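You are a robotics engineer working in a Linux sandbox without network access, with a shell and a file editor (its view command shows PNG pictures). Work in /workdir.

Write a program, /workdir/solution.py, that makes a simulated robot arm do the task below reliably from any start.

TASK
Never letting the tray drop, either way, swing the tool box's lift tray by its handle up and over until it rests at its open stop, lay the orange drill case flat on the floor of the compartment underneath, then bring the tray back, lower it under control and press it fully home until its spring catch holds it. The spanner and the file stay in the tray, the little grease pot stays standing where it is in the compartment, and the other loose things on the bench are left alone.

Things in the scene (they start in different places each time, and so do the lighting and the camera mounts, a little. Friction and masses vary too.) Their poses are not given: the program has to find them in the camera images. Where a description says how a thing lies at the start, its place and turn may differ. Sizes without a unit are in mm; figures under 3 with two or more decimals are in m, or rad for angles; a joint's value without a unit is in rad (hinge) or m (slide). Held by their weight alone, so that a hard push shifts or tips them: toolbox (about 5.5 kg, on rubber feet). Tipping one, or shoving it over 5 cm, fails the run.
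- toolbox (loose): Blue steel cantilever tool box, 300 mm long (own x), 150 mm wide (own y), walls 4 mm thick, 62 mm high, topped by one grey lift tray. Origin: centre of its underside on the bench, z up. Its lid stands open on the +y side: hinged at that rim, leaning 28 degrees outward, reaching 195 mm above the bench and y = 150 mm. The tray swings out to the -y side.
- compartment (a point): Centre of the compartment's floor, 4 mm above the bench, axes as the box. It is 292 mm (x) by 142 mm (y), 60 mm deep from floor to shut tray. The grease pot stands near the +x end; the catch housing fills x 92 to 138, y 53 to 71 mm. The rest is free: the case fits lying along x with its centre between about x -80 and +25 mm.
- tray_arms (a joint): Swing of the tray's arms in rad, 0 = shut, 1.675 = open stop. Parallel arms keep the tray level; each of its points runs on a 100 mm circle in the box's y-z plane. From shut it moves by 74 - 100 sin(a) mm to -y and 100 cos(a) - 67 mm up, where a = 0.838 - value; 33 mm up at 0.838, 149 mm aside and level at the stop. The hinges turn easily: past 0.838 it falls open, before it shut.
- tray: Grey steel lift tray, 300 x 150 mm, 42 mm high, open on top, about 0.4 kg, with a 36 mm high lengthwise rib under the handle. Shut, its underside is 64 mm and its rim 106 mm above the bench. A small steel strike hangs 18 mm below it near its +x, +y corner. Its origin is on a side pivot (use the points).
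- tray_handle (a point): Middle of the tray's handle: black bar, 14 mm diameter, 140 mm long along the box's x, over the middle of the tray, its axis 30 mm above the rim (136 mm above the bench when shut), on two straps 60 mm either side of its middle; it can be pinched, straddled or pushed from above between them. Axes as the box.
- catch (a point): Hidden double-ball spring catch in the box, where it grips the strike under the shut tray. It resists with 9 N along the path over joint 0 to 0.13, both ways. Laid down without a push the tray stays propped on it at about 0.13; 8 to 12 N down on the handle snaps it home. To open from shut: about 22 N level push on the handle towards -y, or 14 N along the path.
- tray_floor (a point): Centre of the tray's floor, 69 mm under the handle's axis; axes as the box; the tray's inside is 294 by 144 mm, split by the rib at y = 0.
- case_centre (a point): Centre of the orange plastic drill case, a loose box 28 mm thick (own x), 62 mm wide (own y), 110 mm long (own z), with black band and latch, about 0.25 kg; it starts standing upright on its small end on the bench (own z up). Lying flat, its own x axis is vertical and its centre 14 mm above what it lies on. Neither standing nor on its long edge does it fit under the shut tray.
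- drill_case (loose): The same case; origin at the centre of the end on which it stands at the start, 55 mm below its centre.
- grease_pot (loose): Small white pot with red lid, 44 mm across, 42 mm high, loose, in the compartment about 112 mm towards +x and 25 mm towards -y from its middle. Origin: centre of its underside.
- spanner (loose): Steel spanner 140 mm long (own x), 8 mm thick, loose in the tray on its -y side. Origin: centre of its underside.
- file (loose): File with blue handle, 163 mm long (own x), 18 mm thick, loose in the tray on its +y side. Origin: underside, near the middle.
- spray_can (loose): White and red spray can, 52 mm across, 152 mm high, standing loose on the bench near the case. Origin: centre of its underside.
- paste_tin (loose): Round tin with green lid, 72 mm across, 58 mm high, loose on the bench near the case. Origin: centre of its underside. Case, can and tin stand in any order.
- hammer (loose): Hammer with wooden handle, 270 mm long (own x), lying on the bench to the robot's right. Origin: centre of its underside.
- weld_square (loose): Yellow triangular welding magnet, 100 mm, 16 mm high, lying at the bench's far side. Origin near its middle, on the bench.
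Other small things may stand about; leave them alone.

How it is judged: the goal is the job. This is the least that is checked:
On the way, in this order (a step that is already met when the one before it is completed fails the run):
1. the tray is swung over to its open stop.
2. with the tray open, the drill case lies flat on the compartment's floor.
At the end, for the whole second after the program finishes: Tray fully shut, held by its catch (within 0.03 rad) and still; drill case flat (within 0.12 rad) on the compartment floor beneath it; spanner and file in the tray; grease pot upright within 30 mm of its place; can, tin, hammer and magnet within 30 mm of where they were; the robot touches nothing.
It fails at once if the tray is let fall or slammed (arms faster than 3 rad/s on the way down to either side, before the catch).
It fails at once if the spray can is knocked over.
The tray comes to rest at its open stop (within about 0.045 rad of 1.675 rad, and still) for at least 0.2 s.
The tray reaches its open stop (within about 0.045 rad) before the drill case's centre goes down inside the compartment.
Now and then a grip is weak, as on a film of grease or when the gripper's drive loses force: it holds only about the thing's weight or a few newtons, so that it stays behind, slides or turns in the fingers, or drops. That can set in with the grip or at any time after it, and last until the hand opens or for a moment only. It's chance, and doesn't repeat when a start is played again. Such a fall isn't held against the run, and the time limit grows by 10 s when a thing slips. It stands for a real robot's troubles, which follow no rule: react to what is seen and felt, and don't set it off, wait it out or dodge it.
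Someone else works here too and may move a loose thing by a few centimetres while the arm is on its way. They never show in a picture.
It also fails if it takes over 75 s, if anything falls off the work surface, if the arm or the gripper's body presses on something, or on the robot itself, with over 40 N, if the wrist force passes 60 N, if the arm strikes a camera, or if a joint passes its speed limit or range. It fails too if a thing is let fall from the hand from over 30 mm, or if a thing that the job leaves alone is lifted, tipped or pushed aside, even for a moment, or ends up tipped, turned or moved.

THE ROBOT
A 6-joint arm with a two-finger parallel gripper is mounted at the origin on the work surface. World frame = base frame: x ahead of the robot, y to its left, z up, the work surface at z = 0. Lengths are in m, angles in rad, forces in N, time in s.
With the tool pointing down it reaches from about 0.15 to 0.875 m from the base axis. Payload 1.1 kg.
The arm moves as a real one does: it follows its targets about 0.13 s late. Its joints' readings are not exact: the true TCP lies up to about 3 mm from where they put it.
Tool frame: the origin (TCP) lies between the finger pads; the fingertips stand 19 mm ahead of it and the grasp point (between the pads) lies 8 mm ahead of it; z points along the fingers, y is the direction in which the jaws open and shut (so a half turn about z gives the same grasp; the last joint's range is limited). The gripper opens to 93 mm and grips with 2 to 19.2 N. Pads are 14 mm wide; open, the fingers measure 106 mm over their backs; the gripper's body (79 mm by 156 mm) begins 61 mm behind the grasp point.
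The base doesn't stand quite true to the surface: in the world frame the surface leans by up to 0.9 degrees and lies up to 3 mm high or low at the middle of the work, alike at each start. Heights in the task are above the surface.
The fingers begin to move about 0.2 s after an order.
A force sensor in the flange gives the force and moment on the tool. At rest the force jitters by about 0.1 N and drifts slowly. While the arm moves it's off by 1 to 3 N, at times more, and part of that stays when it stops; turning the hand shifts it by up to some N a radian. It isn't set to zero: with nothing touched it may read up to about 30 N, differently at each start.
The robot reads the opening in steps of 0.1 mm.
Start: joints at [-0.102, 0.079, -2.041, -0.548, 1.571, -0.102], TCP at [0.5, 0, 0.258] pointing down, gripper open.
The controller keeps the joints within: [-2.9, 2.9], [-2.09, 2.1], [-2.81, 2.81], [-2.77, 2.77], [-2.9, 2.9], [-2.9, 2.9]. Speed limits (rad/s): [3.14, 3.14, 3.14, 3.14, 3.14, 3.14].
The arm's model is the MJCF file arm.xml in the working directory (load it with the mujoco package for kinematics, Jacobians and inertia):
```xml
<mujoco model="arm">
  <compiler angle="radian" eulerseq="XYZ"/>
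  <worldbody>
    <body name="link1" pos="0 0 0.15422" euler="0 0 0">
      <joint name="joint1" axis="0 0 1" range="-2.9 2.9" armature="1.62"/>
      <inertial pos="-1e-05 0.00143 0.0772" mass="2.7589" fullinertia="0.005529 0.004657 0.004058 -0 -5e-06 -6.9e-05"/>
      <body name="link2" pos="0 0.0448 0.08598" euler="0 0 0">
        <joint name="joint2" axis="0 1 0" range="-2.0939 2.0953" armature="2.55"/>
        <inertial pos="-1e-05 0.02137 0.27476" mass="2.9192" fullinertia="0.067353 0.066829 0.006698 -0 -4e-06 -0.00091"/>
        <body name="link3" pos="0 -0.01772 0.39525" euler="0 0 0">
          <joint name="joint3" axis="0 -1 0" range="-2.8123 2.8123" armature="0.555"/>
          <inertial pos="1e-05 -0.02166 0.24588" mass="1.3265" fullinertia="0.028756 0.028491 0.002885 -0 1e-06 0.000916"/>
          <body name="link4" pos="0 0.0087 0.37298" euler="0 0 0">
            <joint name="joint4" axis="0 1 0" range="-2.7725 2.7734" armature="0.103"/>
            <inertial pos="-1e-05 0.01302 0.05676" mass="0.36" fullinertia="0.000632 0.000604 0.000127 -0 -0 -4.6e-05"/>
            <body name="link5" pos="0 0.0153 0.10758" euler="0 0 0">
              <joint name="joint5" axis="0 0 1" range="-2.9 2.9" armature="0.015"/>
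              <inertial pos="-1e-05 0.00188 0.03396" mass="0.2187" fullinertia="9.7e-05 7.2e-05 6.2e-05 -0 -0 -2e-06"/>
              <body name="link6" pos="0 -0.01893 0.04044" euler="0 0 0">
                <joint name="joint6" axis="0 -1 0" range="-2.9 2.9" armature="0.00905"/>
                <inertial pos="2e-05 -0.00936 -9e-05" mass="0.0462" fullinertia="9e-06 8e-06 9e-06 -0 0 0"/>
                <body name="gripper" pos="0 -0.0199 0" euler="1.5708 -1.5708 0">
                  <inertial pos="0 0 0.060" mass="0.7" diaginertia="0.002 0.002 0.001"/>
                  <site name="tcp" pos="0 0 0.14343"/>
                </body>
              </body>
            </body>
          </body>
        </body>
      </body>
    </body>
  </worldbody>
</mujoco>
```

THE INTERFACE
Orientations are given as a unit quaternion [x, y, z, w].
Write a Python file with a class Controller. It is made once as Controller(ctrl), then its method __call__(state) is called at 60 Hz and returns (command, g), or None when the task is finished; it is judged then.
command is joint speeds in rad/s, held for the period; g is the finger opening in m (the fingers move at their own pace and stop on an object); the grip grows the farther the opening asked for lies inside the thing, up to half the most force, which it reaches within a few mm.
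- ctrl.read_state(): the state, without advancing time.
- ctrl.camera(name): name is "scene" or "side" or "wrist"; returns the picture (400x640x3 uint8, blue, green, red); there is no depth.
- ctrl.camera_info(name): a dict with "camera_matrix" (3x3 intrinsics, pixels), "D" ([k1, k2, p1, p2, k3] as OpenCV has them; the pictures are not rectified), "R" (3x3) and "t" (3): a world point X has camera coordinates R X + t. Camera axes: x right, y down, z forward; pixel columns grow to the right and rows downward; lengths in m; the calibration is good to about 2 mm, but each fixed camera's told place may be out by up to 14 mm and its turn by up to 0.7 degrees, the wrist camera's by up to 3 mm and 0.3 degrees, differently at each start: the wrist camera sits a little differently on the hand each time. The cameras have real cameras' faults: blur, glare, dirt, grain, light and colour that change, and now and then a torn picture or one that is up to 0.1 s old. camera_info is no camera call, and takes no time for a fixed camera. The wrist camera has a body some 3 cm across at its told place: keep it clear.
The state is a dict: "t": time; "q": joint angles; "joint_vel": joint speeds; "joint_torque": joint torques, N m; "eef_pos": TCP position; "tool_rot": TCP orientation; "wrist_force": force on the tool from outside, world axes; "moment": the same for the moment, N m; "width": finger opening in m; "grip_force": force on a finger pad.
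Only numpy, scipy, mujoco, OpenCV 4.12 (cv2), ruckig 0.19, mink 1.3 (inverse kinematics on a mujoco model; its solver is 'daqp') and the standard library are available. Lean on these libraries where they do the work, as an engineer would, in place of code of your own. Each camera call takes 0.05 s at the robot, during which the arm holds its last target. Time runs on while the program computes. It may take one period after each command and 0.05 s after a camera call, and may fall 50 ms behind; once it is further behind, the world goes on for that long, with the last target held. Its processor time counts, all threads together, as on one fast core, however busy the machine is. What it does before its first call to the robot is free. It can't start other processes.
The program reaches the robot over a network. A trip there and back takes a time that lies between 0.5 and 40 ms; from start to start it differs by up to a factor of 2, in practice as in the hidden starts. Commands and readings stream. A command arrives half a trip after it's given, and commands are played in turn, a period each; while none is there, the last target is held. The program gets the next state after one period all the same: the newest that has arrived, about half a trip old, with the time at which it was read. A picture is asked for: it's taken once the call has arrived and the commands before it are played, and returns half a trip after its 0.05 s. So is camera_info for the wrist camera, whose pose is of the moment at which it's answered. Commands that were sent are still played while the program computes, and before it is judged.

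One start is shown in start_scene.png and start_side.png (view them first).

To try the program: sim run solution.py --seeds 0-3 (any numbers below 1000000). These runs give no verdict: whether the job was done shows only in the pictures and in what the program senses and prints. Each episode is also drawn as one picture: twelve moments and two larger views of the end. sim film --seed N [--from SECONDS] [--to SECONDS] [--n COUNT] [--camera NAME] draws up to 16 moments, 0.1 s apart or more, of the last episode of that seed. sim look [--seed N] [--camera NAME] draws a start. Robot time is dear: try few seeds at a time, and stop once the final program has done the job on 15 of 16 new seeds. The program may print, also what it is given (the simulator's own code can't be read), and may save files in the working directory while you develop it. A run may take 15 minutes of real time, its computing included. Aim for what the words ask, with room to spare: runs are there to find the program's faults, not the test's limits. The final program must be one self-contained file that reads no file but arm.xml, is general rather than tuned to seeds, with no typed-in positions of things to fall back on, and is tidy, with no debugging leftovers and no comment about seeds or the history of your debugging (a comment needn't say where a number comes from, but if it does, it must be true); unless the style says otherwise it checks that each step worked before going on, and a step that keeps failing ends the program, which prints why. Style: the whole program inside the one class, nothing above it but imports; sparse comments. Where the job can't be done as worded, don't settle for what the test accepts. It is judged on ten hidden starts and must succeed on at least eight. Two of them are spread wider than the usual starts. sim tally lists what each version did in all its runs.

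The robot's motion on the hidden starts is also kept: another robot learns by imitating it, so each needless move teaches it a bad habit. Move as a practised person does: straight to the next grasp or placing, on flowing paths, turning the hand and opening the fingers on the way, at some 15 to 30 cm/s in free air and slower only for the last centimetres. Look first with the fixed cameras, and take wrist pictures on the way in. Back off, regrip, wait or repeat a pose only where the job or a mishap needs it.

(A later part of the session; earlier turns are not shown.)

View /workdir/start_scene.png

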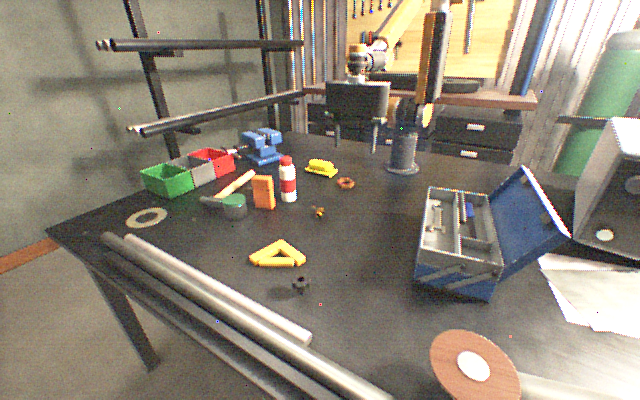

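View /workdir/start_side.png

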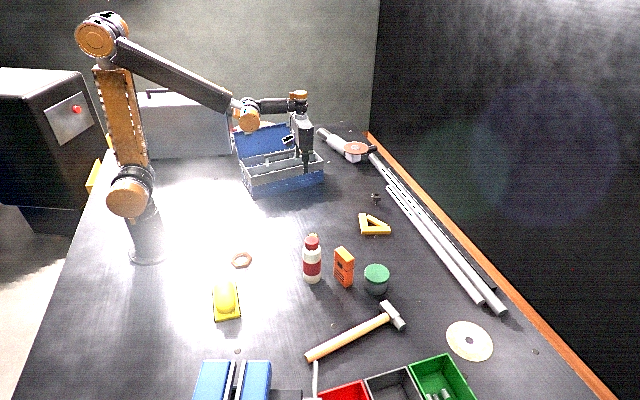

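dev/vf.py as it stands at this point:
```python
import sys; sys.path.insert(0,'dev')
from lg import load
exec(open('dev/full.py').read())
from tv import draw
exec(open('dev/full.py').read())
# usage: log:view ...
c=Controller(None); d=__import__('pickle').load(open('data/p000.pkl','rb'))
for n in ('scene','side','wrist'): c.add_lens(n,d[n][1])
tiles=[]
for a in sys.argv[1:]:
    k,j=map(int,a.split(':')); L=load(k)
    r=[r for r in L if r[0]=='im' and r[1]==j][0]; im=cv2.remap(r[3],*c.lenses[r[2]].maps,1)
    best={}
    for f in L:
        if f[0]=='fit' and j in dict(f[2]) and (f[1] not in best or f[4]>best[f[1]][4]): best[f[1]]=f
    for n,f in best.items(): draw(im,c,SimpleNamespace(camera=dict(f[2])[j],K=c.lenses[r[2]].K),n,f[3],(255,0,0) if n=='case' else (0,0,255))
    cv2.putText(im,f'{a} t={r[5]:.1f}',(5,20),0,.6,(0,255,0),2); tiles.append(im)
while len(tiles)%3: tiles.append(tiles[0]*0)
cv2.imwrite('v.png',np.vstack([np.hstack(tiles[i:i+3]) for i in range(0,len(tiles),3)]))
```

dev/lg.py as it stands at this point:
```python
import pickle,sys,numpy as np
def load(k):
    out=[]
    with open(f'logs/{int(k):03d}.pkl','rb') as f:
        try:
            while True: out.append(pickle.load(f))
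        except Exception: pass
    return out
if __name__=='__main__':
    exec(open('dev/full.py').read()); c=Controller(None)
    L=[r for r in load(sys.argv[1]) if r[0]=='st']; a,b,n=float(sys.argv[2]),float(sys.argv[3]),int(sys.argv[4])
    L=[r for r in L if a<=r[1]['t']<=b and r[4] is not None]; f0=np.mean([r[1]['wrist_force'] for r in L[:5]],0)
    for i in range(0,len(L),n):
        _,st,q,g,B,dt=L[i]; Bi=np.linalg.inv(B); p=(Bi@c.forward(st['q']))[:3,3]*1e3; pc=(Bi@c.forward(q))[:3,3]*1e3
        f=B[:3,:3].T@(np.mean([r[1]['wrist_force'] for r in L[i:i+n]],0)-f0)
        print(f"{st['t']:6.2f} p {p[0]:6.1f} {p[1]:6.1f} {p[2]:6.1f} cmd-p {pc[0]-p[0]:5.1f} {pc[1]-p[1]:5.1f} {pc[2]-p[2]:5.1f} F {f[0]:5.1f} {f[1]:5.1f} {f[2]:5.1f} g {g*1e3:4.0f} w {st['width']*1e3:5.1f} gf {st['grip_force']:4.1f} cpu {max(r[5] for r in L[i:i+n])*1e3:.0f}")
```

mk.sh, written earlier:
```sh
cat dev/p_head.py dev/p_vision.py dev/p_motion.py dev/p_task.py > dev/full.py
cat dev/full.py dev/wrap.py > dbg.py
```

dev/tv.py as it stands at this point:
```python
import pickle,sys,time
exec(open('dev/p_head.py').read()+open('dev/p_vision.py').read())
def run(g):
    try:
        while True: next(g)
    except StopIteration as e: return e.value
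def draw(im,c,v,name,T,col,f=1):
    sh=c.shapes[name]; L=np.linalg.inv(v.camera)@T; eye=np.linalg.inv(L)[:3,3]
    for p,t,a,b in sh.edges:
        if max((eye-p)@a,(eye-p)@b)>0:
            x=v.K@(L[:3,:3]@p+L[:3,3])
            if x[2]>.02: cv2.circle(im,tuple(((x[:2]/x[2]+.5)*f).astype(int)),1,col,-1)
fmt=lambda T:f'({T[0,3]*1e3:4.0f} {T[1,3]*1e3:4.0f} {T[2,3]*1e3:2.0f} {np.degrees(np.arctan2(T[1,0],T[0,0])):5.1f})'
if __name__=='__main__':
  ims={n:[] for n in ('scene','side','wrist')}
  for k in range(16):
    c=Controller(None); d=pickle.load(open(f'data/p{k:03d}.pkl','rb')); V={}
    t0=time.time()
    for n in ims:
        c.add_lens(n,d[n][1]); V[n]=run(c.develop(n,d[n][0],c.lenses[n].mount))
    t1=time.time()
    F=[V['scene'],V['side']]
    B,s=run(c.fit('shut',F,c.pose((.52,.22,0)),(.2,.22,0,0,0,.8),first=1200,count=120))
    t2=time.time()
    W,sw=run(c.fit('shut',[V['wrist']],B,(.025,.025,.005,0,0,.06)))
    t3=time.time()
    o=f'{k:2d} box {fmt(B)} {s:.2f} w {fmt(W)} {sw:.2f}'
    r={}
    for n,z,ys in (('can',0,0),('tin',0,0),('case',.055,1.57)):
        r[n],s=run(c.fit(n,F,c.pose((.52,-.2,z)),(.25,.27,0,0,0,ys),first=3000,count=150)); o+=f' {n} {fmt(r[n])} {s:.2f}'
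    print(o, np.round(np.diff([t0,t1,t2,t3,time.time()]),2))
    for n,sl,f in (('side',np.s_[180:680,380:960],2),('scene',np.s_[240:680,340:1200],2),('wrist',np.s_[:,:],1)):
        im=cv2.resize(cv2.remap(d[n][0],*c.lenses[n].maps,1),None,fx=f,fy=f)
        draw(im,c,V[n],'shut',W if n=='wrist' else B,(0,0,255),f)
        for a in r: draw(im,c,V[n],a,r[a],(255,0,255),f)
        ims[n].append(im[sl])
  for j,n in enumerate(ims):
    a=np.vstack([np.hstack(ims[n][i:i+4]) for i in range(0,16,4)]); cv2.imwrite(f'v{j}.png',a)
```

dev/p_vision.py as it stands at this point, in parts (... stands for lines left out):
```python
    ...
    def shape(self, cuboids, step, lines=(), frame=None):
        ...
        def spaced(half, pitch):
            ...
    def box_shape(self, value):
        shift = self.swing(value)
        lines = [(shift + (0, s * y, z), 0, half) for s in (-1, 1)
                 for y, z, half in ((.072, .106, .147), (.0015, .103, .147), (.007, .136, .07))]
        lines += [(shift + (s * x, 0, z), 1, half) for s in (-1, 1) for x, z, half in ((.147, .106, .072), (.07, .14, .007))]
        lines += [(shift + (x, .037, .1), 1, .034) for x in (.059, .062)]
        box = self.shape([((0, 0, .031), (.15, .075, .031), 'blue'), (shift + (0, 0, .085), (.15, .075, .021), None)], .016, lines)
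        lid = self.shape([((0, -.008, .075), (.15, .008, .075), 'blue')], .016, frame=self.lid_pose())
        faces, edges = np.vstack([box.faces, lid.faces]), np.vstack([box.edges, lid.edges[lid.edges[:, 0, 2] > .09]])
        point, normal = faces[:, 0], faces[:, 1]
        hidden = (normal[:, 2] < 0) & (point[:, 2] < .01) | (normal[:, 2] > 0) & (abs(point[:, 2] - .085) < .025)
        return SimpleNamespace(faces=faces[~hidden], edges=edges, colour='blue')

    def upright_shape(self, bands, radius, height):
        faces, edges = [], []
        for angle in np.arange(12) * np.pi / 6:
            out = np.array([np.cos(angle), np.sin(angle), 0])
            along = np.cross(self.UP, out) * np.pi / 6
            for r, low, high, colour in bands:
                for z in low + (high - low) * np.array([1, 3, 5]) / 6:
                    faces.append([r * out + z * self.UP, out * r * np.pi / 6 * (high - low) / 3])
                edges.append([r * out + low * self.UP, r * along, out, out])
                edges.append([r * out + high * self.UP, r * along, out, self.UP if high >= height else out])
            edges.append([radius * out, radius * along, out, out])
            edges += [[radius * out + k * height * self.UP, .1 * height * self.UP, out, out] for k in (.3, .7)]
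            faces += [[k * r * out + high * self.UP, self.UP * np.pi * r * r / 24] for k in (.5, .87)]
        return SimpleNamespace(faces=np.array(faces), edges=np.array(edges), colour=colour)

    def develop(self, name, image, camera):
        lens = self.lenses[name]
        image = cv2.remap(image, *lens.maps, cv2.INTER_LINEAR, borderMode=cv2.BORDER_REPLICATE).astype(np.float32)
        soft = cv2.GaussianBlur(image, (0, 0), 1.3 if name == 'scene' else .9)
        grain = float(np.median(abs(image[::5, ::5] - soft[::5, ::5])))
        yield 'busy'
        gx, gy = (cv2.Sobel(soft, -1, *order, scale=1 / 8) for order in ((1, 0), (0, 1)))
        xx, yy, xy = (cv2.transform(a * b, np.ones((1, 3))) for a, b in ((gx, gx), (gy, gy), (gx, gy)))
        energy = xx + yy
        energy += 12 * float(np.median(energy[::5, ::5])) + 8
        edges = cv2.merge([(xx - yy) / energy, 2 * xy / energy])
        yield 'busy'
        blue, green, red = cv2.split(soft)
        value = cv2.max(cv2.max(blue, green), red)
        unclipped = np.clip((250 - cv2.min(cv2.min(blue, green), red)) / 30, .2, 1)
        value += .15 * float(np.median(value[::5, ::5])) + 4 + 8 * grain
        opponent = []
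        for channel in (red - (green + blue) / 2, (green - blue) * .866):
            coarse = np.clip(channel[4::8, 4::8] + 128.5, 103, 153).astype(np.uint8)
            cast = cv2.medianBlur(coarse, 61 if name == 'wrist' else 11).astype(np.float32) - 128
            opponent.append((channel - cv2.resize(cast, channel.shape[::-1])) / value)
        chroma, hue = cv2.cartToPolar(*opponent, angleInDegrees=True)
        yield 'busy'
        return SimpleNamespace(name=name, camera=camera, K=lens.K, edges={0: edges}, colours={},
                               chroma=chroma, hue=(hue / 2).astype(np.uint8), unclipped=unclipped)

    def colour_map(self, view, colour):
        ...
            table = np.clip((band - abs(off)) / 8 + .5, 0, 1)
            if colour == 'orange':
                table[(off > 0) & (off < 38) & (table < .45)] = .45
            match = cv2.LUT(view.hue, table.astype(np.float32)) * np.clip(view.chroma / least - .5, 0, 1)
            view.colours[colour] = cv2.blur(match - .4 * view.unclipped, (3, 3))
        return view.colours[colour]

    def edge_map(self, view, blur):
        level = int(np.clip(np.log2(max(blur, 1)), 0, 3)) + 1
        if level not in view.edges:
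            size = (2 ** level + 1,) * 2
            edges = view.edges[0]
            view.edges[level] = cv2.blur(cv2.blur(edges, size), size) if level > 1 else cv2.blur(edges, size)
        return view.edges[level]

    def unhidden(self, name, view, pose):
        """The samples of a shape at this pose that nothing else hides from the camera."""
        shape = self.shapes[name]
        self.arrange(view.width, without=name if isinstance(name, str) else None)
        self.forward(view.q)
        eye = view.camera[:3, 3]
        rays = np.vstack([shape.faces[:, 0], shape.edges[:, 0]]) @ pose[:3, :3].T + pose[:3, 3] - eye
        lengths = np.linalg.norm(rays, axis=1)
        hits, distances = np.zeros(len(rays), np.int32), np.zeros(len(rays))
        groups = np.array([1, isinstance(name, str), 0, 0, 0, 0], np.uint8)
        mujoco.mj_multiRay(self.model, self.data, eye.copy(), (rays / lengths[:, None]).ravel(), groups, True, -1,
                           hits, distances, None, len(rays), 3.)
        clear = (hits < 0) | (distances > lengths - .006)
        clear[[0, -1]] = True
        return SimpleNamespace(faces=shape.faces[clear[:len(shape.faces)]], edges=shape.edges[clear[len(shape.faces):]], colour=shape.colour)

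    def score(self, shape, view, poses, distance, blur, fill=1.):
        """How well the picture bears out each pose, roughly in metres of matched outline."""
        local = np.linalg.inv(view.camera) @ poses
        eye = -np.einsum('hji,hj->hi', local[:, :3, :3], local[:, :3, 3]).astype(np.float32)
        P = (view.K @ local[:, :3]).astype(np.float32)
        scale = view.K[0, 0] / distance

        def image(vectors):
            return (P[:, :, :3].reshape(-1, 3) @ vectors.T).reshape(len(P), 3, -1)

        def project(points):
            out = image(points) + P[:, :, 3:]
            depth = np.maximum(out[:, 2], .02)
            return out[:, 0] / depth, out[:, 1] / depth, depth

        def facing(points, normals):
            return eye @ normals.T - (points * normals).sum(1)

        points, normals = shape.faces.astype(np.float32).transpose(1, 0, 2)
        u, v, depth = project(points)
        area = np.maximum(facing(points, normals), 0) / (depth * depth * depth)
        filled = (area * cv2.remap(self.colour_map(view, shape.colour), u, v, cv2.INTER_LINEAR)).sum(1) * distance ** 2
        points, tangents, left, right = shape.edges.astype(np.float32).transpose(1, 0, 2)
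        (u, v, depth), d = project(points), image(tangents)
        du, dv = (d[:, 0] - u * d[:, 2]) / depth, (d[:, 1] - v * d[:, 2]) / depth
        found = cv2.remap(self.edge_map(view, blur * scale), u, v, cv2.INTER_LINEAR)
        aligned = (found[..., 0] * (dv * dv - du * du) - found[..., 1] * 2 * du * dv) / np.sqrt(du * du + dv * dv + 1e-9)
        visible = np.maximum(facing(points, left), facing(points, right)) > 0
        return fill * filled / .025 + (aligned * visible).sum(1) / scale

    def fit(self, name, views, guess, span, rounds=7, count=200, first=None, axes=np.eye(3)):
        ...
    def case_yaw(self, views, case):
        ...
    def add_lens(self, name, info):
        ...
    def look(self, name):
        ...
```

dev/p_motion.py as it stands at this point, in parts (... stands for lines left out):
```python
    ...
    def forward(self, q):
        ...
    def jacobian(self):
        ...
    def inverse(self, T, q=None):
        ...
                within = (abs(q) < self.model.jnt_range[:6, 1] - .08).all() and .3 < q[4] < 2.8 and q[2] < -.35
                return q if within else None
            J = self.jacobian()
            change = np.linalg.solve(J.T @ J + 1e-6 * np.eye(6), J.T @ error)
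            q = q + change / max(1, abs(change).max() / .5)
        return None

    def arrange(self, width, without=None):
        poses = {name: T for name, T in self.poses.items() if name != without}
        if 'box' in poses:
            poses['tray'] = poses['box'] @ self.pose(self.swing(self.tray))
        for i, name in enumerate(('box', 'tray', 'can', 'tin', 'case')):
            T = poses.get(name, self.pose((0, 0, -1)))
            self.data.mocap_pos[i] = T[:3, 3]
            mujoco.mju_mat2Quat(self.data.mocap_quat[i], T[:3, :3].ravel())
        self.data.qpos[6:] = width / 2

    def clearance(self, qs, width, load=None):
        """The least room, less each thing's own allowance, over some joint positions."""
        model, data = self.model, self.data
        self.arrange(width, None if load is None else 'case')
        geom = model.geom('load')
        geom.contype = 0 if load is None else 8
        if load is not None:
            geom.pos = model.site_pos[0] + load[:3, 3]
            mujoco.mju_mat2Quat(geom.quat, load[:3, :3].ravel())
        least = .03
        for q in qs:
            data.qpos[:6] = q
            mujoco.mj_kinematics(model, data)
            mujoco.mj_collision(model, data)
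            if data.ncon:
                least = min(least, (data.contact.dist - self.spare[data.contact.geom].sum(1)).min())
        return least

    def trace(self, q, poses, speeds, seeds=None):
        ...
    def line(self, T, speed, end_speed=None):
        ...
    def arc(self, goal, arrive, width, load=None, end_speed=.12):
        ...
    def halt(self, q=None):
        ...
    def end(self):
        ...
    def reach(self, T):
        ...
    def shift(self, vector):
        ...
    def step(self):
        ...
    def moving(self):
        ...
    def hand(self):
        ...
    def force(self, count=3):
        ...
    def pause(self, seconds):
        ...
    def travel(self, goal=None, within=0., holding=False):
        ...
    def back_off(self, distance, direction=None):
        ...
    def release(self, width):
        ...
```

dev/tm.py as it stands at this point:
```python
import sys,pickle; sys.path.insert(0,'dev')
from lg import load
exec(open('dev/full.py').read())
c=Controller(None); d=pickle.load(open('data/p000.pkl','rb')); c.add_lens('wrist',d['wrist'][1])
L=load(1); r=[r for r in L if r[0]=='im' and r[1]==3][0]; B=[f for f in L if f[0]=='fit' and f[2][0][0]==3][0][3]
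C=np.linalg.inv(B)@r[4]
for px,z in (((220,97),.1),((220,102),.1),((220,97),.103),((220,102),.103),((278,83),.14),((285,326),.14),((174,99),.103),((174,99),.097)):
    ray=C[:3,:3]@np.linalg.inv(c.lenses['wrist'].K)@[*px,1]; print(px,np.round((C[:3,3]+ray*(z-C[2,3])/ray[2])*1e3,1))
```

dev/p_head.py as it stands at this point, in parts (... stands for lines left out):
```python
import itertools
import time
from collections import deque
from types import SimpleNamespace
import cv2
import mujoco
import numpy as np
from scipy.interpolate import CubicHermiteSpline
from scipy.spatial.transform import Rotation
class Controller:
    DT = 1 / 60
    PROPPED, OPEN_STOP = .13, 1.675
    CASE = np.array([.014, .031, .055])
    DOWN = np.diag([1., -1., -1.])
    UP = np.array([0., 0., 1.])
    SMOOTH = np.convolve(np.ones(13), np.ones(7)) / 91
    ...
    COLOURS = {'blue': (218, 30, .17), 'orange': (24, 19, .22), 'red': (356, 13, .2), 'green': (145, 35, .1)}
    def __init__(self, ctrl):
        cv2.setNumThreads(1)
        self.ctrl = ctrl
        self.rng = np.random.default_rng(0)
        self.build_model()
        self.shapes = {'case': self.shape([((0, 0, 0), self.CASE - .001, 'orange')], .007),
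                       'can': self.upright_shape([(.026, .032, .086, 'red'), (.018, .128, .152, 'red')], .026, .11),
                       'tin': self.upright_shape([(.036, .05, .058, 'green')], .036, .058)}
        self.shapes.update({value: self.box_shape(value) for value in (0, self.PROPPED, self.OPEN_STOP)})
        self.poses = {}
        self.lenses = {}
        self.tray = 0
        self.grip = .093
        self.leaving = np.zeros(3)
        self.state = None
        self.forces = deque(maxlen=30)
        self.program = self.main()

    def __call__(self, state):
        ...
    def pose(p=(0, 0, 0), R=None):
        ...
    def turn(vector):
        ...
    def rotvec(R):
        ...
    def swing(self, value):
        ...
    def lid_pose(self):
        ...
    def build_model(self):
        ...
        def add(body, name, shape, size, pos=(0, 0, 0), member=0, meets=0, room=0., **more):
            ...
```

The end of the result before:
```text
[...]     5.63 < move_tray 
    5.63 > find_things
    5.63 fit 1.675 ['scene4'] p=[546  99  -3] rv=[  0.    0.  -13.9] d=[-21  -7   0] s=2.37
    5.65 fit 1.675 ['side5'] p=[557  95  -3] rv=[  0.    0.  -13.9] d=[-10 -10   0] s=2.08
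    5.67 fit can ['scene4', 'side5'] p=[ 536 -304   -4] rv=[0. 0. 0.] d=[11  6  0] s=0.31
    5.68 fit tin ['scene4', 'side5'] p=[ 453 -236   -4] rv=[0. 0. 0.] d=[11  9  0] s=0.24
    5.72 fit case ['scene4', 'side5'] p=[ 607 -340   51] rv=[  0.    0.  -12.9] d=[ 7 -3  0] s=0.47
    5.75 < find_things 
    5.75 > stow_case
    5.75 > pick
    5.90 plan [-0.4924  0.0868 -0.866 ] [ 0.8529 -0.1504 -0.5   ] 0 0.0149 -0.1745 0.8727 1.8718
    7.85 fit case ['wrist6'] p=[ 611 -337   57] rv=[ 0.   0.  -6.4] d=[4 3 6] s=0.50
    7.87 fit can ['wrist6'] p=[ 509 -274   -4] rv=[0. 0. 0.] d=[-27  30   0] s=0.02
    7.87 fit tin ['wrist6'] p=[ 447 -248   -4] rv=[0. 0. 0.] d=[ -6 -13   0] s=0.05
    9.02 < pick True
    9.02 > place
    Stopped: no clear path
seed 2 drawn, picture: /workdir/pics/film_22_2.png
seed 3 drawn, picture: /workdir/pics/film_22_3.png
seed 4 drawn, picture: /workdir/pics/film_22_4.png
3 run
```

```bash
cd /workdir; python dev/vf.py 3:3 3:6 3:7 3:8 3:9 3:10 2:3 4:3 4:6; python dev/lg.py 3 12.1 14.6 4
```

View /workdir/v.png

View /workdir/pics/film_22_2.png

```text
 12.11 p  -28.6  -17.9  152.0 cmd-p  -1.2   0.3 -13.8 F  -0.0   0.0  -0.1 g   40 w  64.9 gf  9.6 cpu 16
 12.18 p  -29.1  -17.4  146.4 cmd-p  -0.9   0.1 -14.8 F   0.9  -0.7   1.6 g   40 w  64.9 gf  9.6 cpu 0
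 12.24 p  -28.5  -16.8  142.0 cmd-p  -1.4  -0.4 -16.7 F   0.9  -0.9   1.8 g   40 w  64.9 gf  9.6 cpu 0
 12.31 p  -28.4  -16.6  135.9 cmd-p  -1.4  -0.2 -17.1 F   0.4  -0.3   1.9 g   40 w  64.9 gf  9.6 cpu 0
 12.38 p  -28.7  -16.7  128.9 cmd-p  -1.1   0.5 -16.8 F  -0.1  -0.2   1.8 g   40 w  64.9 gf  9.6 cpu 0
 12.44 p  -28.8  -16.7  121.7 cmd-p  -0.8   1.1 -16.4 F   0.8  -1.3   1.8 g   40 w  64.9 gf  9.6 cpu 0
 12.51 p  -29.6  -16.7  113.9 cmd-p   0.1   1.8 -15.0 F   0.5  -1.4   1.1 g   40 w  64.9 gf  9.6 cpu 0
 12.57 p  -29.7  -16.0  106.8 cmd-p   0.3   1.8 -14.0 F   0.2  -1.2   1.2 g   40 w  64.9 gf  9.6 cpu 1
 12.64 p  -29.4  -15.0  100.4 cmd-p   0.2   1.4 -13.4 F   0.2  -0.9   2.4 g   40 w  64.9 gf  9.6 cpu 0
 12.71 p  -29.1  -14.1   94.4 cmd-p   0.0   1.1 -12.7 F   0.8  -0.5   2.4 g   40 w  64.9 gf  9.6 cpu 0
 12.78 p  -28.9  -13.3   88.7 cmd-p  -0.1   0.9 -12.1 F   0.1   0.5   2.2 g   40 w  64.9 gf  9.6 cpu 0
 12.84 p  -28.6  -12.6   83.4 cmd-p  -0.3   0.6 -11.6 F  -0.3   0.9   2.0 g   40 w  64.9 gf  9.6 cpu 0
 12.91 p  -28.4  -11.9   78.3 cmd-p  -0.5   0.5 -11.0 F  -0.0  -0.3   1.8 g   40 w  64.9 gf  9.6 cpu 1
 12.97 p  -28.2  -11.5   73.5 cmd-p  -0.5   0.5 -10.4 F   0.1  -0.2   1.8 g   40 w  64.9 gf  9.6 cpu 0
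 13.04 p  -28.2  -11.0   68.9 cmd-p  -0.5   0.4  -9.9 F   0.3  -0.2   1.9 g   40 w  64.9 gf  9.6 cpu 1
 13.11 p  -28.1  -10.5   64.7 cmd-p  -0.6   0.3  -9.6 F   0.5  -0.1   2.2 g   40 w  64.9 gf  9.6 cpu 0
 13.18 p  -28.0  -10.1   60.6 cmd-p  -0.6   0.5  -9.3 F   0.3  -0.5   1.5 g   40 w  64.9 gf  9.6 cpu 0
 13.24 p  -28.2   -9.8   56.4 cmd-p  -0.5   1.4  -8.8 F  -0.2   0.9   3.1 g   40 w  64.9 gf  9.6 cpu 0
 13.31 p  -27.6   -8.9   53.1 cmd-p  -1.0   2.2  -8.9 F   0.2   0.8   4.3 g   40 w  64.9 gf  9.6 cpu 0
 13.38 p  -27.2   -7.4   50.0 cmd-p  -1.4   2.5  -9.2 F   0.5   0.0   3.7 g   40 w  64.7 gf  9.4 cpu 0
 13.44 p  -27.4   -6.1   46.2 cmd-p  -1.2   2.7  -8.6 F   0.2   0.1   3.2 g   40 w  64.5 gf  9.4 cpu 0
 13.51 p  -27.8   -4.8   42.3 cmd-p  -0.8   2.5  -7.6 F   0.0   0.3   2.8 g   40 w  64.2 gf  9.3 cpu 0
 13.57 p  -28.0   -3.6   38.7 cmd-p  -0.6   2.1  -6.5 F   0.1  -0.7   2.4 g   40 w  63.8 gf  9.2 cpu 0
 13.64 p  -28.1   -2.3   35.7 cmd-p  -0.5   1.5  -5.6 F   0.7   0.1   2.7 g   40 w  63.6 gf  9.2 cpu 1
 13.71 p  -28.1   -1.4   33.2 cmd-p  -0.5   0.9  -5.0 F   0.1  -0.4   2.1 g   40 w  63.5 gf  9.3 cpu 0
 13.78 p  -28.0   -0.8   31.0 cmd-p  -0.6   0.4  -4.4 F   0.5  -0.3   2.7 g   40 w  63.4 gf  9.3 cpu 0
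 13.84 p  -28.0   -0.3   29.1 cmd-p  -0.6   0.0  -4.0 F   0.3  -0.2   2.5 g   40 w  63.3 gf  9.3 cpu 1
 13.91 p  -28.0   -0.0   27.5 cmd-p  -0.6  -0.2  -3.7 F   0.2   0.3   2.8 g   40 w  63.3 gf  9.3 cpu 0
 13.97 p  -28.0    0.1   26.1 cmd-p  -0.6  -0.4  -3.6 F  -0.2  -0.1   2.7 g   40 w  63.2 gf  9.3 cpu 0
 14.04 p  -27.9    0.2   24.7 cmd-p  -0.7  -0.4  -3.6 F   0.2   0.0   2.9 g   40 w  63.2 gf  9.3 cpu 0
 14.11 p  -27.9    0.2   23.4 cmd-p  -0.7  -0.5  -3.6 F  -3.0  -1.6  10.4 g   40 w  63.1 gf 10.7 cpu 0
 14.18 p  -27.3    0.5   23.1 cmd-p  -1.3  -0.8  -4.6 F  -6.4  -3.5  16.4 g   40 w  62.9 gf 13.2 cpu 0
 14.24 p  -26.8    0.8   22.9 cmd-p  -0.4  -0.2   0.2 F  -7.4  -4.2  17.2 g   80 w  62.8 gf 15.9 cpu 1
 14.31 p  -26.7    0.9   22.9 cmd-p  -0.5  -0.3   0.2 F  -5.4  -3.4  12.4 g   80 w  62.8 gf 14.9 cpu 0
 14.38 p  -26.7    0.9   22.9 cmd-p  -0.4  -0.3   0.1 F  -4.7  -2.7  11.0 g   80 w  62.9 gf 14.1 cpu 0
 14.44 p  -26.8    1.2   22.9 cmd-p  -0.3  -0.7   0.1 F  -4.8  -0.6  10.3 g   80 w  67.7 gf  3.0 cpu 4
 14.51 p  -26.8    1.7   23.1 cmd-p  -0.3  -0.9   0.4 F  -4.0  -0.5   8.8 g   60 w  76.8 gf  2.3 cpu 1
 14.57 p  -26.8    1.8   23.2 cmd-p  -0.4  -0.3   2.9 F  -3.5  -0.1   8.7 g   60 w  79.2 gf  2.0 cpu 0
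```

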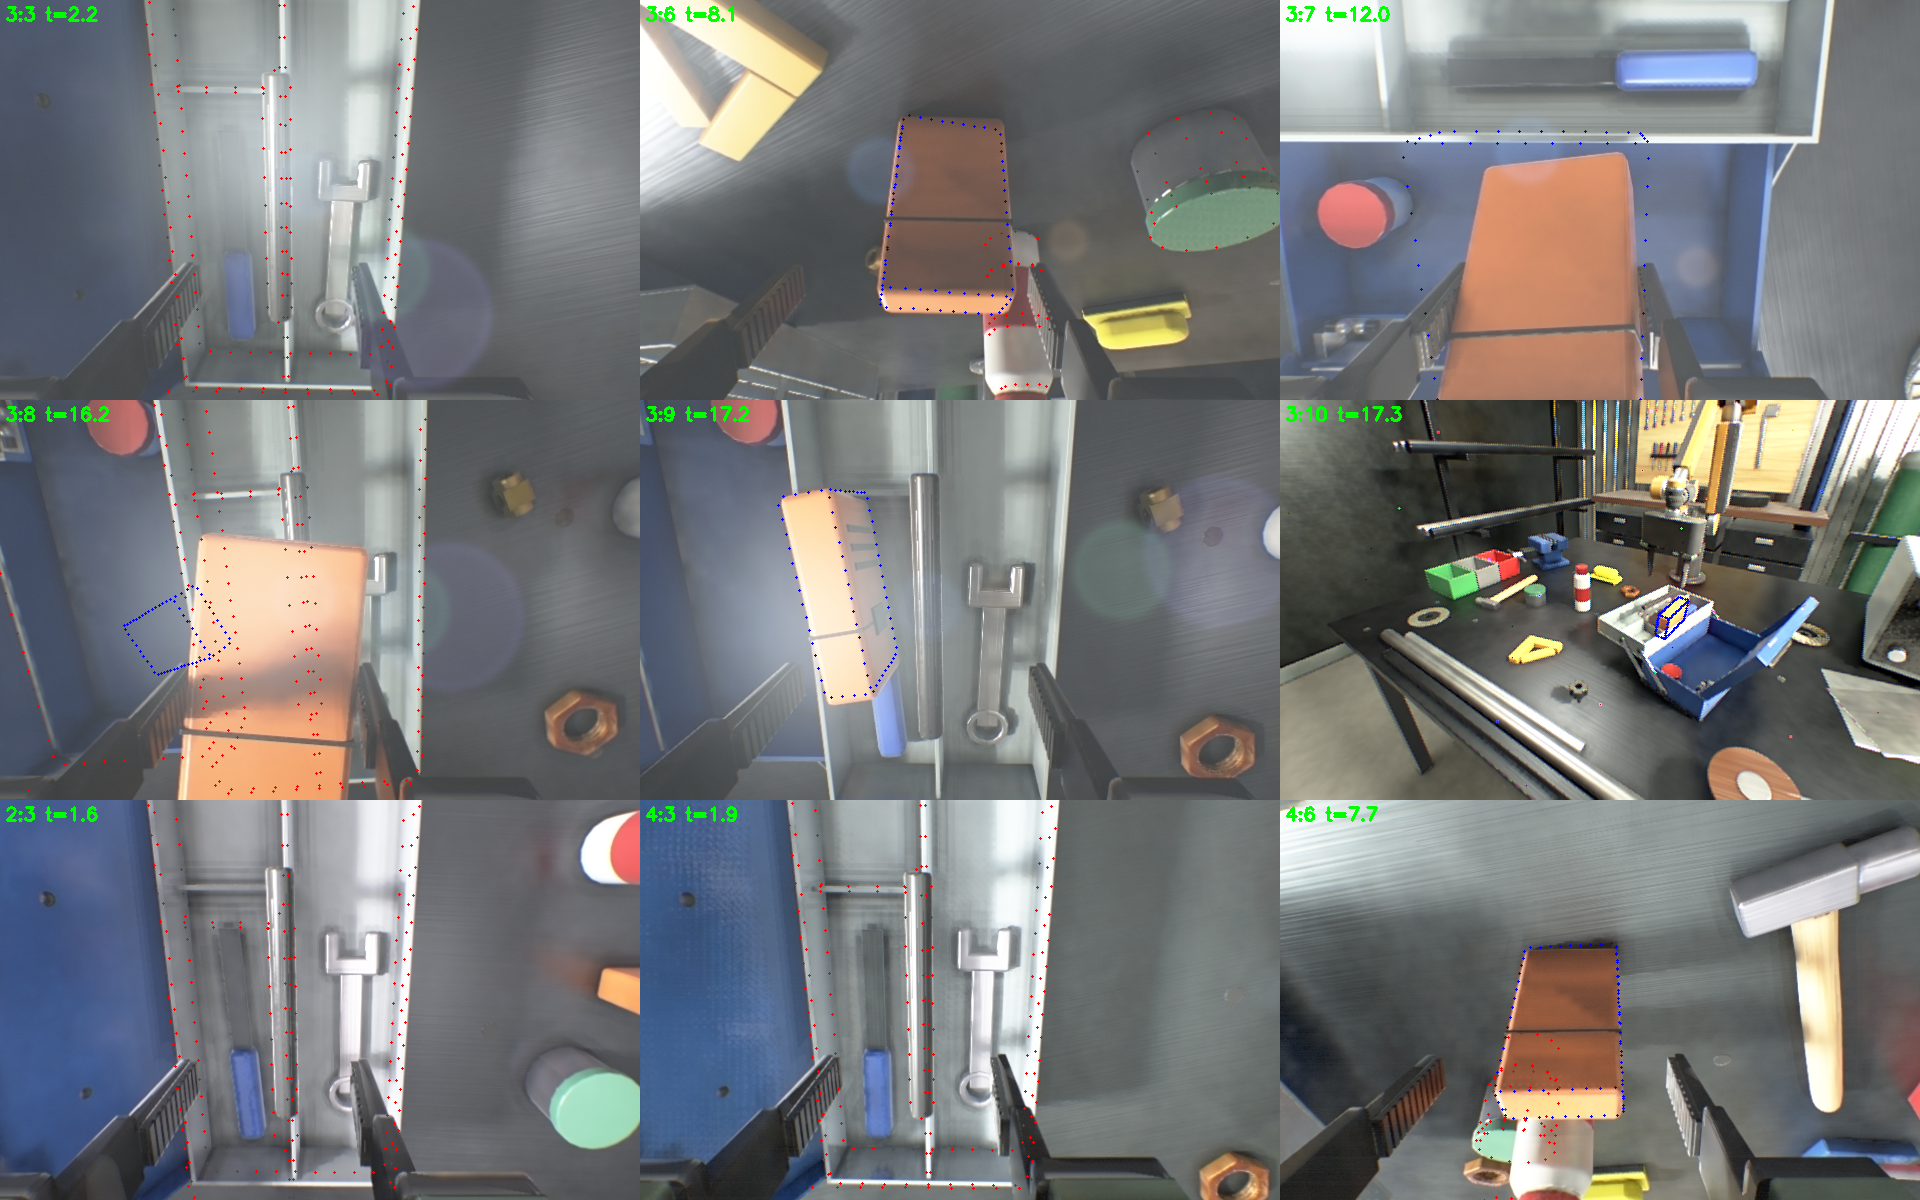

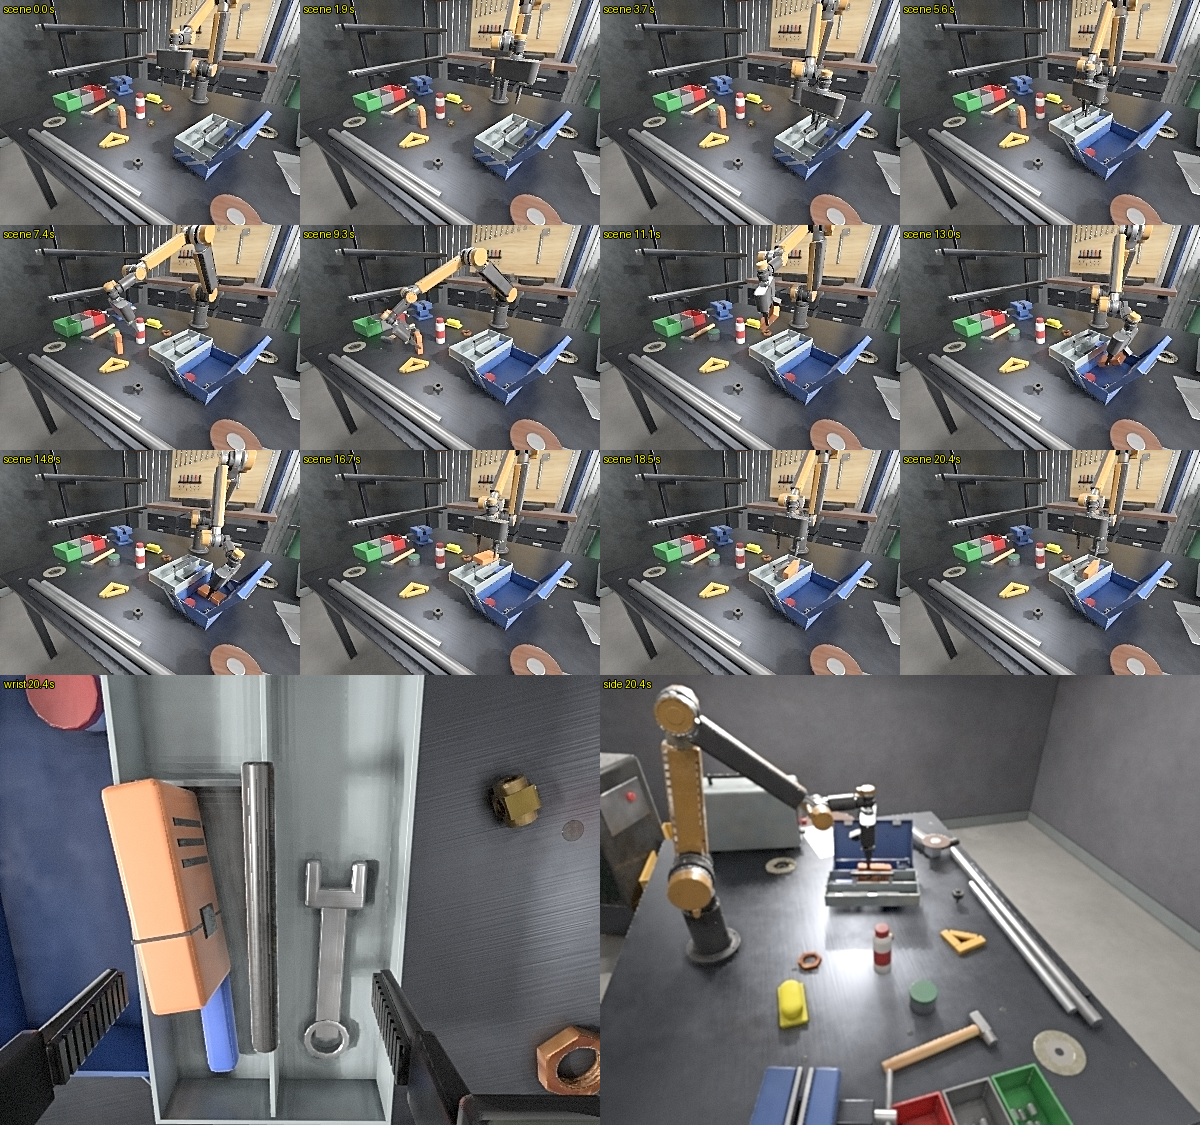

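```bash
cd /workdir; python - <<'E'
v=open('dev/p_vision.py').read()
v=v.replace("""        self.arrange(view.width, without=name if isinstance(name, str) else None)
""","""        if isinstance(name, str):
            self.arrange(view.width, self.tray, **{name: None})
        else:
            self.arrange(view.width, name, box=pose)
""")
v=v.replace("""        groups = np.array([1, isinstance(name, str), 0, 0, 0, 0], np.uint8)
""","""        groups = np.array([1, 1, 0, 0, 0, 0], np.uint8)
""").replace("lengths - .006","lengths - .012")
v=v.replace("""    def edge_map(self, view, blur):
        level = int(np.clip(np.log2(max(blur, 1)), 0, 3)) + 1
        if level not in view.edges:
            size = (2 ** level + 1,) * 2
            edges = view.edges[0]
            view.edges[level] = cv2.blur(cv2.blur(edges, size), size) if level > 1 else cv2.blur(edges, size)
        return view.edges[level]
""","""    def edge_map(self, view, colour, blur):
        level, orange = int(np.clip(np.log2(max(blur, 1)), 0, 3)) + 1, colour == 'orange'
        if (0, orange) not in view.edges:
            near = .3 + .7 * np.clip(2 * cv2.dilate(self.colour_map(view, colour), np.ones((7, 7))) + .6, 0, 1)
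            view.edges[0, orange] = view.edges[0, False] * cv2.merge([near, near])
        if (level, orange) not in view.edges:
            size = (2 ** level + 1,) * 2
            edges = cv2.blur(view.edges[0, orange], size)
            view.edges[level, orange] = cv2.blur(edges, size) if level > 1 else edges
        return view.edges[level, orange]
""").replace("edges={0: edges}","edges={(0, False): edges}").replace("self.edge_map(view, blur * scale)","self.edge_map(view, shape.colour, blur * scale)")
v=v.replace("""        point, normal = faces[:, 0], faces[:, 1]
""","""        # The few crosswise edges alone tell where the box is along its length, so they count double.
        edges[edges[:, 1, 0] == 0, 1] *= 2
        point, normal = faces[:, 0], faces[:, 1]
""")
open('dev/p_vision.py','w').write(v)
m=open('dev/p_motion.py').read()
m=m.replace("""    def arrange(self, width, without=None):
        poses = {name: T for name, T in self.poses.items() if name != without}
        if 'box' in poses:
            poses['tray'] = poses['box'] @ self.pose(self.swing(self.tray))
""","""    def arrange(self, width, tray, **changes):
        poses = {name: T for name, T in {**self.poses, **changes}.items() if T is not None}
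        poses['tray'] = poses['box'] @ self.pose(self.swing(tray))
""").replace("self.arrange(width, None if load is None else 'case')","self.arrange(width, self.tray, case=self.poses['case'] if load is None else None)")
open('dev/p_motion.py','w').write(m)
E
sh dev/mk.sh; cat > dev/rb.py <<'E'
import sys,pickle,time; sys.path.insert(0,'dev')
from lg import load
exec(open('dev/full.py').read())
def run(g):
    try:
        while True: next(g)
    except StopIteration as e: return e.value
D=pickle.load(open('data/p000.pkl','rb'))
def setup(k,j,c=None):
    if c is None:
        c=Controller(None)
        for n in ('scene','side','wrist'): c.add_lens(n,D[n][1])
    L=load(k); r=[r for r in L if r[0]=='im' and r[1]==j][0]; w=[r for r in L if r[0]=='view' and r[1]==j][0]
    v=run(c.develop(r[2],r[3],r[4])); v.q,v.width=w[2],w[3]; c.poses=dict(w[4]); c.tray=w[5]; v.im=r[3]
    return c,v,[f for f in L if f[0]=='fit' and j in dict(f[2])]
def fm(T): return f'({T[0,3]*1e3:.0f} {T[1,3]*1e3:.0f} {T[2,3]*1e3:.0f} {np.degrees(np.arctan2(T[1,0],T[0,0])):.1f})'
E
cat > dev/t1.py <<'E'
exec(open('dev/rb.py').read())
for k,j in ((2,3),(3,3),(4,3)):
    c,v,F=setup(k,j); B=c.poses['box']
    print(k,j,[fm(T)+f'{s:.2f}' for T,s in (run(c.fit(0,[v],B,(.025,.012,.005,0,0,.03),6,120,300)) for i in range(5))])
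    print('   ',[f"{run(c.fit(0,[v],B@c.pose((x,0,0)),(.001,.006,.005,0,0,.02),5,120))[1]:.2f}" for x in np.arange(-.024,.025,.004)])
for k,j in ((3,6),(4,6)):
    c,v,F=setup(k,j); T0=c.poses['case']
    print(k,j,[fm(T)+f'{s:.2f}' for T,s in (run(c.fit('case',[v],T0,(.06,.06,.006,0,0,.7),8,200,1200)) for i in range(5))])
    T,_=run(c.fit('case',[v],T0,(.06,.06,.006,0,0,.7),8,200,1200))
    for a in np.arange(-15,16,3):
        R,s=run(c.fit('case',[v],c.pose(T[:3,3],c.turn([0,0,np.radians(a)])@T[:3,:3]),(.015,.015,.012,0,0,0),8,200)); print('   ',fm(R),round(s,3))
E
OPENBLAS_NUM_THREADS=1 python dev/t1.py
```

```text
2 3 ['(532 29 -0 3.1)1.80', '(531 30 -1 3.0)1.80', '(532 29 -2 3.2)1.82', '(532 29 0 3.1)1.79', '(532 29 -1 3.2)1.84']
    ['1.53', '1.49', '1.54', '1.49', '1.58', '1.70', '1.80', '1.69', '1.58', '1.50', '1.44', '1.34', '1.25']
3 3 ['(537 216 -2 -14.0)0.81', '(537 216 -2 -14.0)0.82', '(537 216 -2 -14.0)0.82', '(537 216 -2 -14.1)0.82', '(537 216 -2 -13.9)0.79']
    ['0.52', '0.53', '0.54', '0.59', '0.58', '0.63', '0.82', '0.71', '0.60', '0.57', '0.50', '0.54', '0.47']
4 3 ['(567 105 1 -14.5)1.67', '(567 105 1 -14.7)1.68', '(567 105 -4 -14.3)1.67', '(567 104 -2 -13.8)1.66', '(566 105 1 -14.7)1.68']
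    ['1.40', '1.39', '1.47', '1.45', '1.56', '1.59', '1.68', '1.58', '1.45', '1.37', '1.38', '1.36', '1.26']
3 6 ['(608 -242 54 -42.4)0.40', '(608 -242 54 -42.2)0.40', '(608 -242 54 -42.3)0.40', '(607 -242 54 -42.2)0.40', '(608 -242 54 -42.7)0.40']
    (614 -248 58 -57.6) 0.261
    (611 -245 57 -54.6) 0.27
    (617 -248 59 -51.6) 0.306
    (615 -246 59 -48.6) 0.366
    (615 -247 58 -45.6) 0.388
    (612 -246 57 -42.6) 0.426
    (611 -246 57 -39.6) 0.363
    (611 -246 56 -36.6) 0.381
    (611 -247 56 -33.6) 0.39
    (613 -247 57 -30.6) 0.39
    (610 -247 57 -27.6) 0.372
4 6 ['(610 -337 57 -6.5)0.50', '(610 -337 57 -6.4)0.50', '(610 -337 57 -6.6)0.50', '(610 -337 57 -6.6)0.50', '(610 -337 57 -6.6)0.50']
    (610 -335 56 -21.3) 0.359
    (609 -335 57 -18.3) 0.382
    (608 -335 56 -15.3) 0.406
    (608 -336 56 -12.3) 0.418
    (608 -336 56 -9.3) 0.427
    (612 -337 58 -6.3) 0.485
    (611 -337 58 -3.3) 0.446
    (609 -336 57 -0.3) 0.393
    (608 -336 56 2.7) 0.36
    (619 -341 64 5.7) 0.327
    (609 -335 56 8.7) 0.315
```

```bash
cd /workdir; python - <<'E'
v=open('dev/p_vision.py').read()
v=v.replace("""    def upright_shape(""","""    def case_shape(self):
        case = self.shape([((0, 0, 0), self.CASE, 'orange')], .006)
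        edges = case.edges[abs((case.edges[:, 0] * np.sign(case.edges[:, 1])).sum(1)) < np.sign(case.edges[:, 1]) @ self.CASE - .004]
        band = [[(x, y, .012), (0, .006, 0), (np.sign(x), 0, 0), (np.sign(x), 0, 0)] for x in (-.014, .014) for y in np.arange(-4, 5) * .006]
        return SimpleNamespace(faces=case.faces * [[.97], [1]], edges=np.vstack([edges, band]), colour='orange')

    def upright_shape(""")
v=v.replace("""        return SimpleNamespace(faces=shape.faces[clear[:len(shape.faces)]], edges=shape.edges[clear[len(shape.faces):]], colour=shape.colour)
""","""        faces, edges = shape.faces[clear[:len(shape.faces)]], shape.edges[clear[len(shape.faces):]]
        if name == 'case':
            self.round_edges(edges, (eye - pose[:3, 3]) @ pose[:3, :3])
        return SimpleNamespace(faces=faces, edges=edges, colour=shape.colour)

    @staticmethod
    def round_edges(edges, eye, radius=.004):
        point, tangent, left, right = edges.transpose(1, 0, 2)
        sight, corner = eye - point, (left * right).sum(1, keepdims=True) == 0
        outline = (sight * left).sum(1, keepdims=True) * (sight * right).sum(1, keepdims=True) < 0
        normal = np.where(outline, np.cross(tangent, sight), left + right)
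        normal *= np.sign((normal * (left + right)).sum(1, keepdims=True)) / np.linalg.norm(normal, axis=1, keepdims=True)
        point += corner * radius * (normal - left - right)
        tangent *= np.where(corner & ~outline, .4, 1)
""")
open('dev/p_vision.py','w').write(v)
h=open('dev/p_head.py').read()
h=h.replace("self.shape([((0, 0, 0), self.CASE - .001, 'orange')], .007)","self.case_shape()")
open('dev/p_head.py','w').write(h)
E
sh dev/mk.sh; cat > dev/t1.py <<'E'
exec(open('dev/rb.py').read())
tiles=[]
def crop(c,v,T):
    im=cv2.resize(cv2.remap(v.im,*c.lenses['wrist'].maps,1),None,fx=2.5,fy=2.5,interpolation=2); L=np.linalg.inv(v.camera)@T; eye=np.linalg.inv(L)[:3,3]
    for p,t,a,b in c.unhidden('case',v,T).edges:
        if max((eye-p)@a,(eye-p)@b)>0:
            x=v.K@(L[:3,:3]@p+L[:3,3]); cv2.circle(im,tuple(((x[:2]/x[2]+.5)*2.5).astype(int)),2,(255,0,0),-1)
    return im[200:900,500:1100]
for k,j in ((3,6),(4,6)):
    c,v,F=setup(k,j); T0=c.poses['case']
    print(k,j,[fm(T)+f'{s:.2f}' for T,s in (run(c.fit('case',[v],T0,(.06,.06,.01,0,0,.7),8,200,1200)) for i in range(5))])
    T,_=run(c.fit('case',[v],T0,(.06,.06,.01,0,0,.7),8,200,1200)); tiles.append(crop(c,v,T))
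    print([ (fm(R),round(s,2)) for R,s in (run(c.fit('case',[v],c.pose(T[:3,3],c.turn([0,0,np.radians(a)])@T[:3,:3]),(.015,.015,.012,0,0,0),8,200)) for a in np.arange(-9,13,3))])
L=load(1); r=[r for r in L if r[0]=='im' and r[1]==6][0]; st=[s for s in L if s[0]=='st' and s[1]['t']>=r[5]][0]
v=run(c.develop(r[2],r[3],r[4])); v.q=st[1]['q']; v.width=.09; v.im=r[3]; c.poses={'box':st[4]}
T,s=run(c.fit('case',[v],c.pose((.525,-.255,.052)),(.06,.06,.01,0,0,.7),8,200,1200)); print(fm(T),s); tiles.append(crop(c,v,T))
cv2.imwrite('v.png',np.hstack(tiles))
E
OPENBLAS_NUM_THREADS=1 python dev/t1.py
```

View /workdir/v.png

```text
3 6 ['(612 -245 58 -42.7)0.36', '(613 -246 58 -42.8)0.36', '(613 -246 58 -42.8)0.36', '(613 -246 58 -42.9)0.36', '(612 -246 58 -42.6)0.36']
[('(611 -245 57 -51.8)', np.float64(0.27)), ('(612 -245 58 -48.8)', np.float64(0.29)), ('(612 -245 58 -45.8)', np.float64(0.31)), ('(613 -246 58 -42.8)', np.float64(0.32)), ('(610 -245 56 -39.8)', np.float64(0.3)), ('(607 -243 56 -36.8)', np.float64(0.3)), ('(605 -242 55 -33.8)', np.float64(0.32)), ('(605 -243 55 -30.8)', np.float64(0.32))]
4 6 ['(608 -336 56 -6.6)0.40', '(608 -336 57 -5.7)0.40', '(608 -336 56 -6.4)0.40', '(609 -336 57 -6.4)0.40', '(608 -336 57 -6.1)0.40']
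[('(608 -335 56 -14.9)', np.float64(0.38)), ('(608 -335 56 -11.9)', np.float64(0.38)), ('(608 -336 56 -8.9)', np.float64(0.38)), ('(608 -336 57 -5.9)', np.float64(0.39)), ('(608 -336 57 -2.9)', np.float64(0.38)), ('(608 -335 56 0.1)', np.float64(0.36)), ('(607 -335 56 3.1)', np.float64(0.35)), ('(606 -334 56 6.1)', np.float64(0.34))]
(527 -262 52 -10.8) 0.3068188250106113
```

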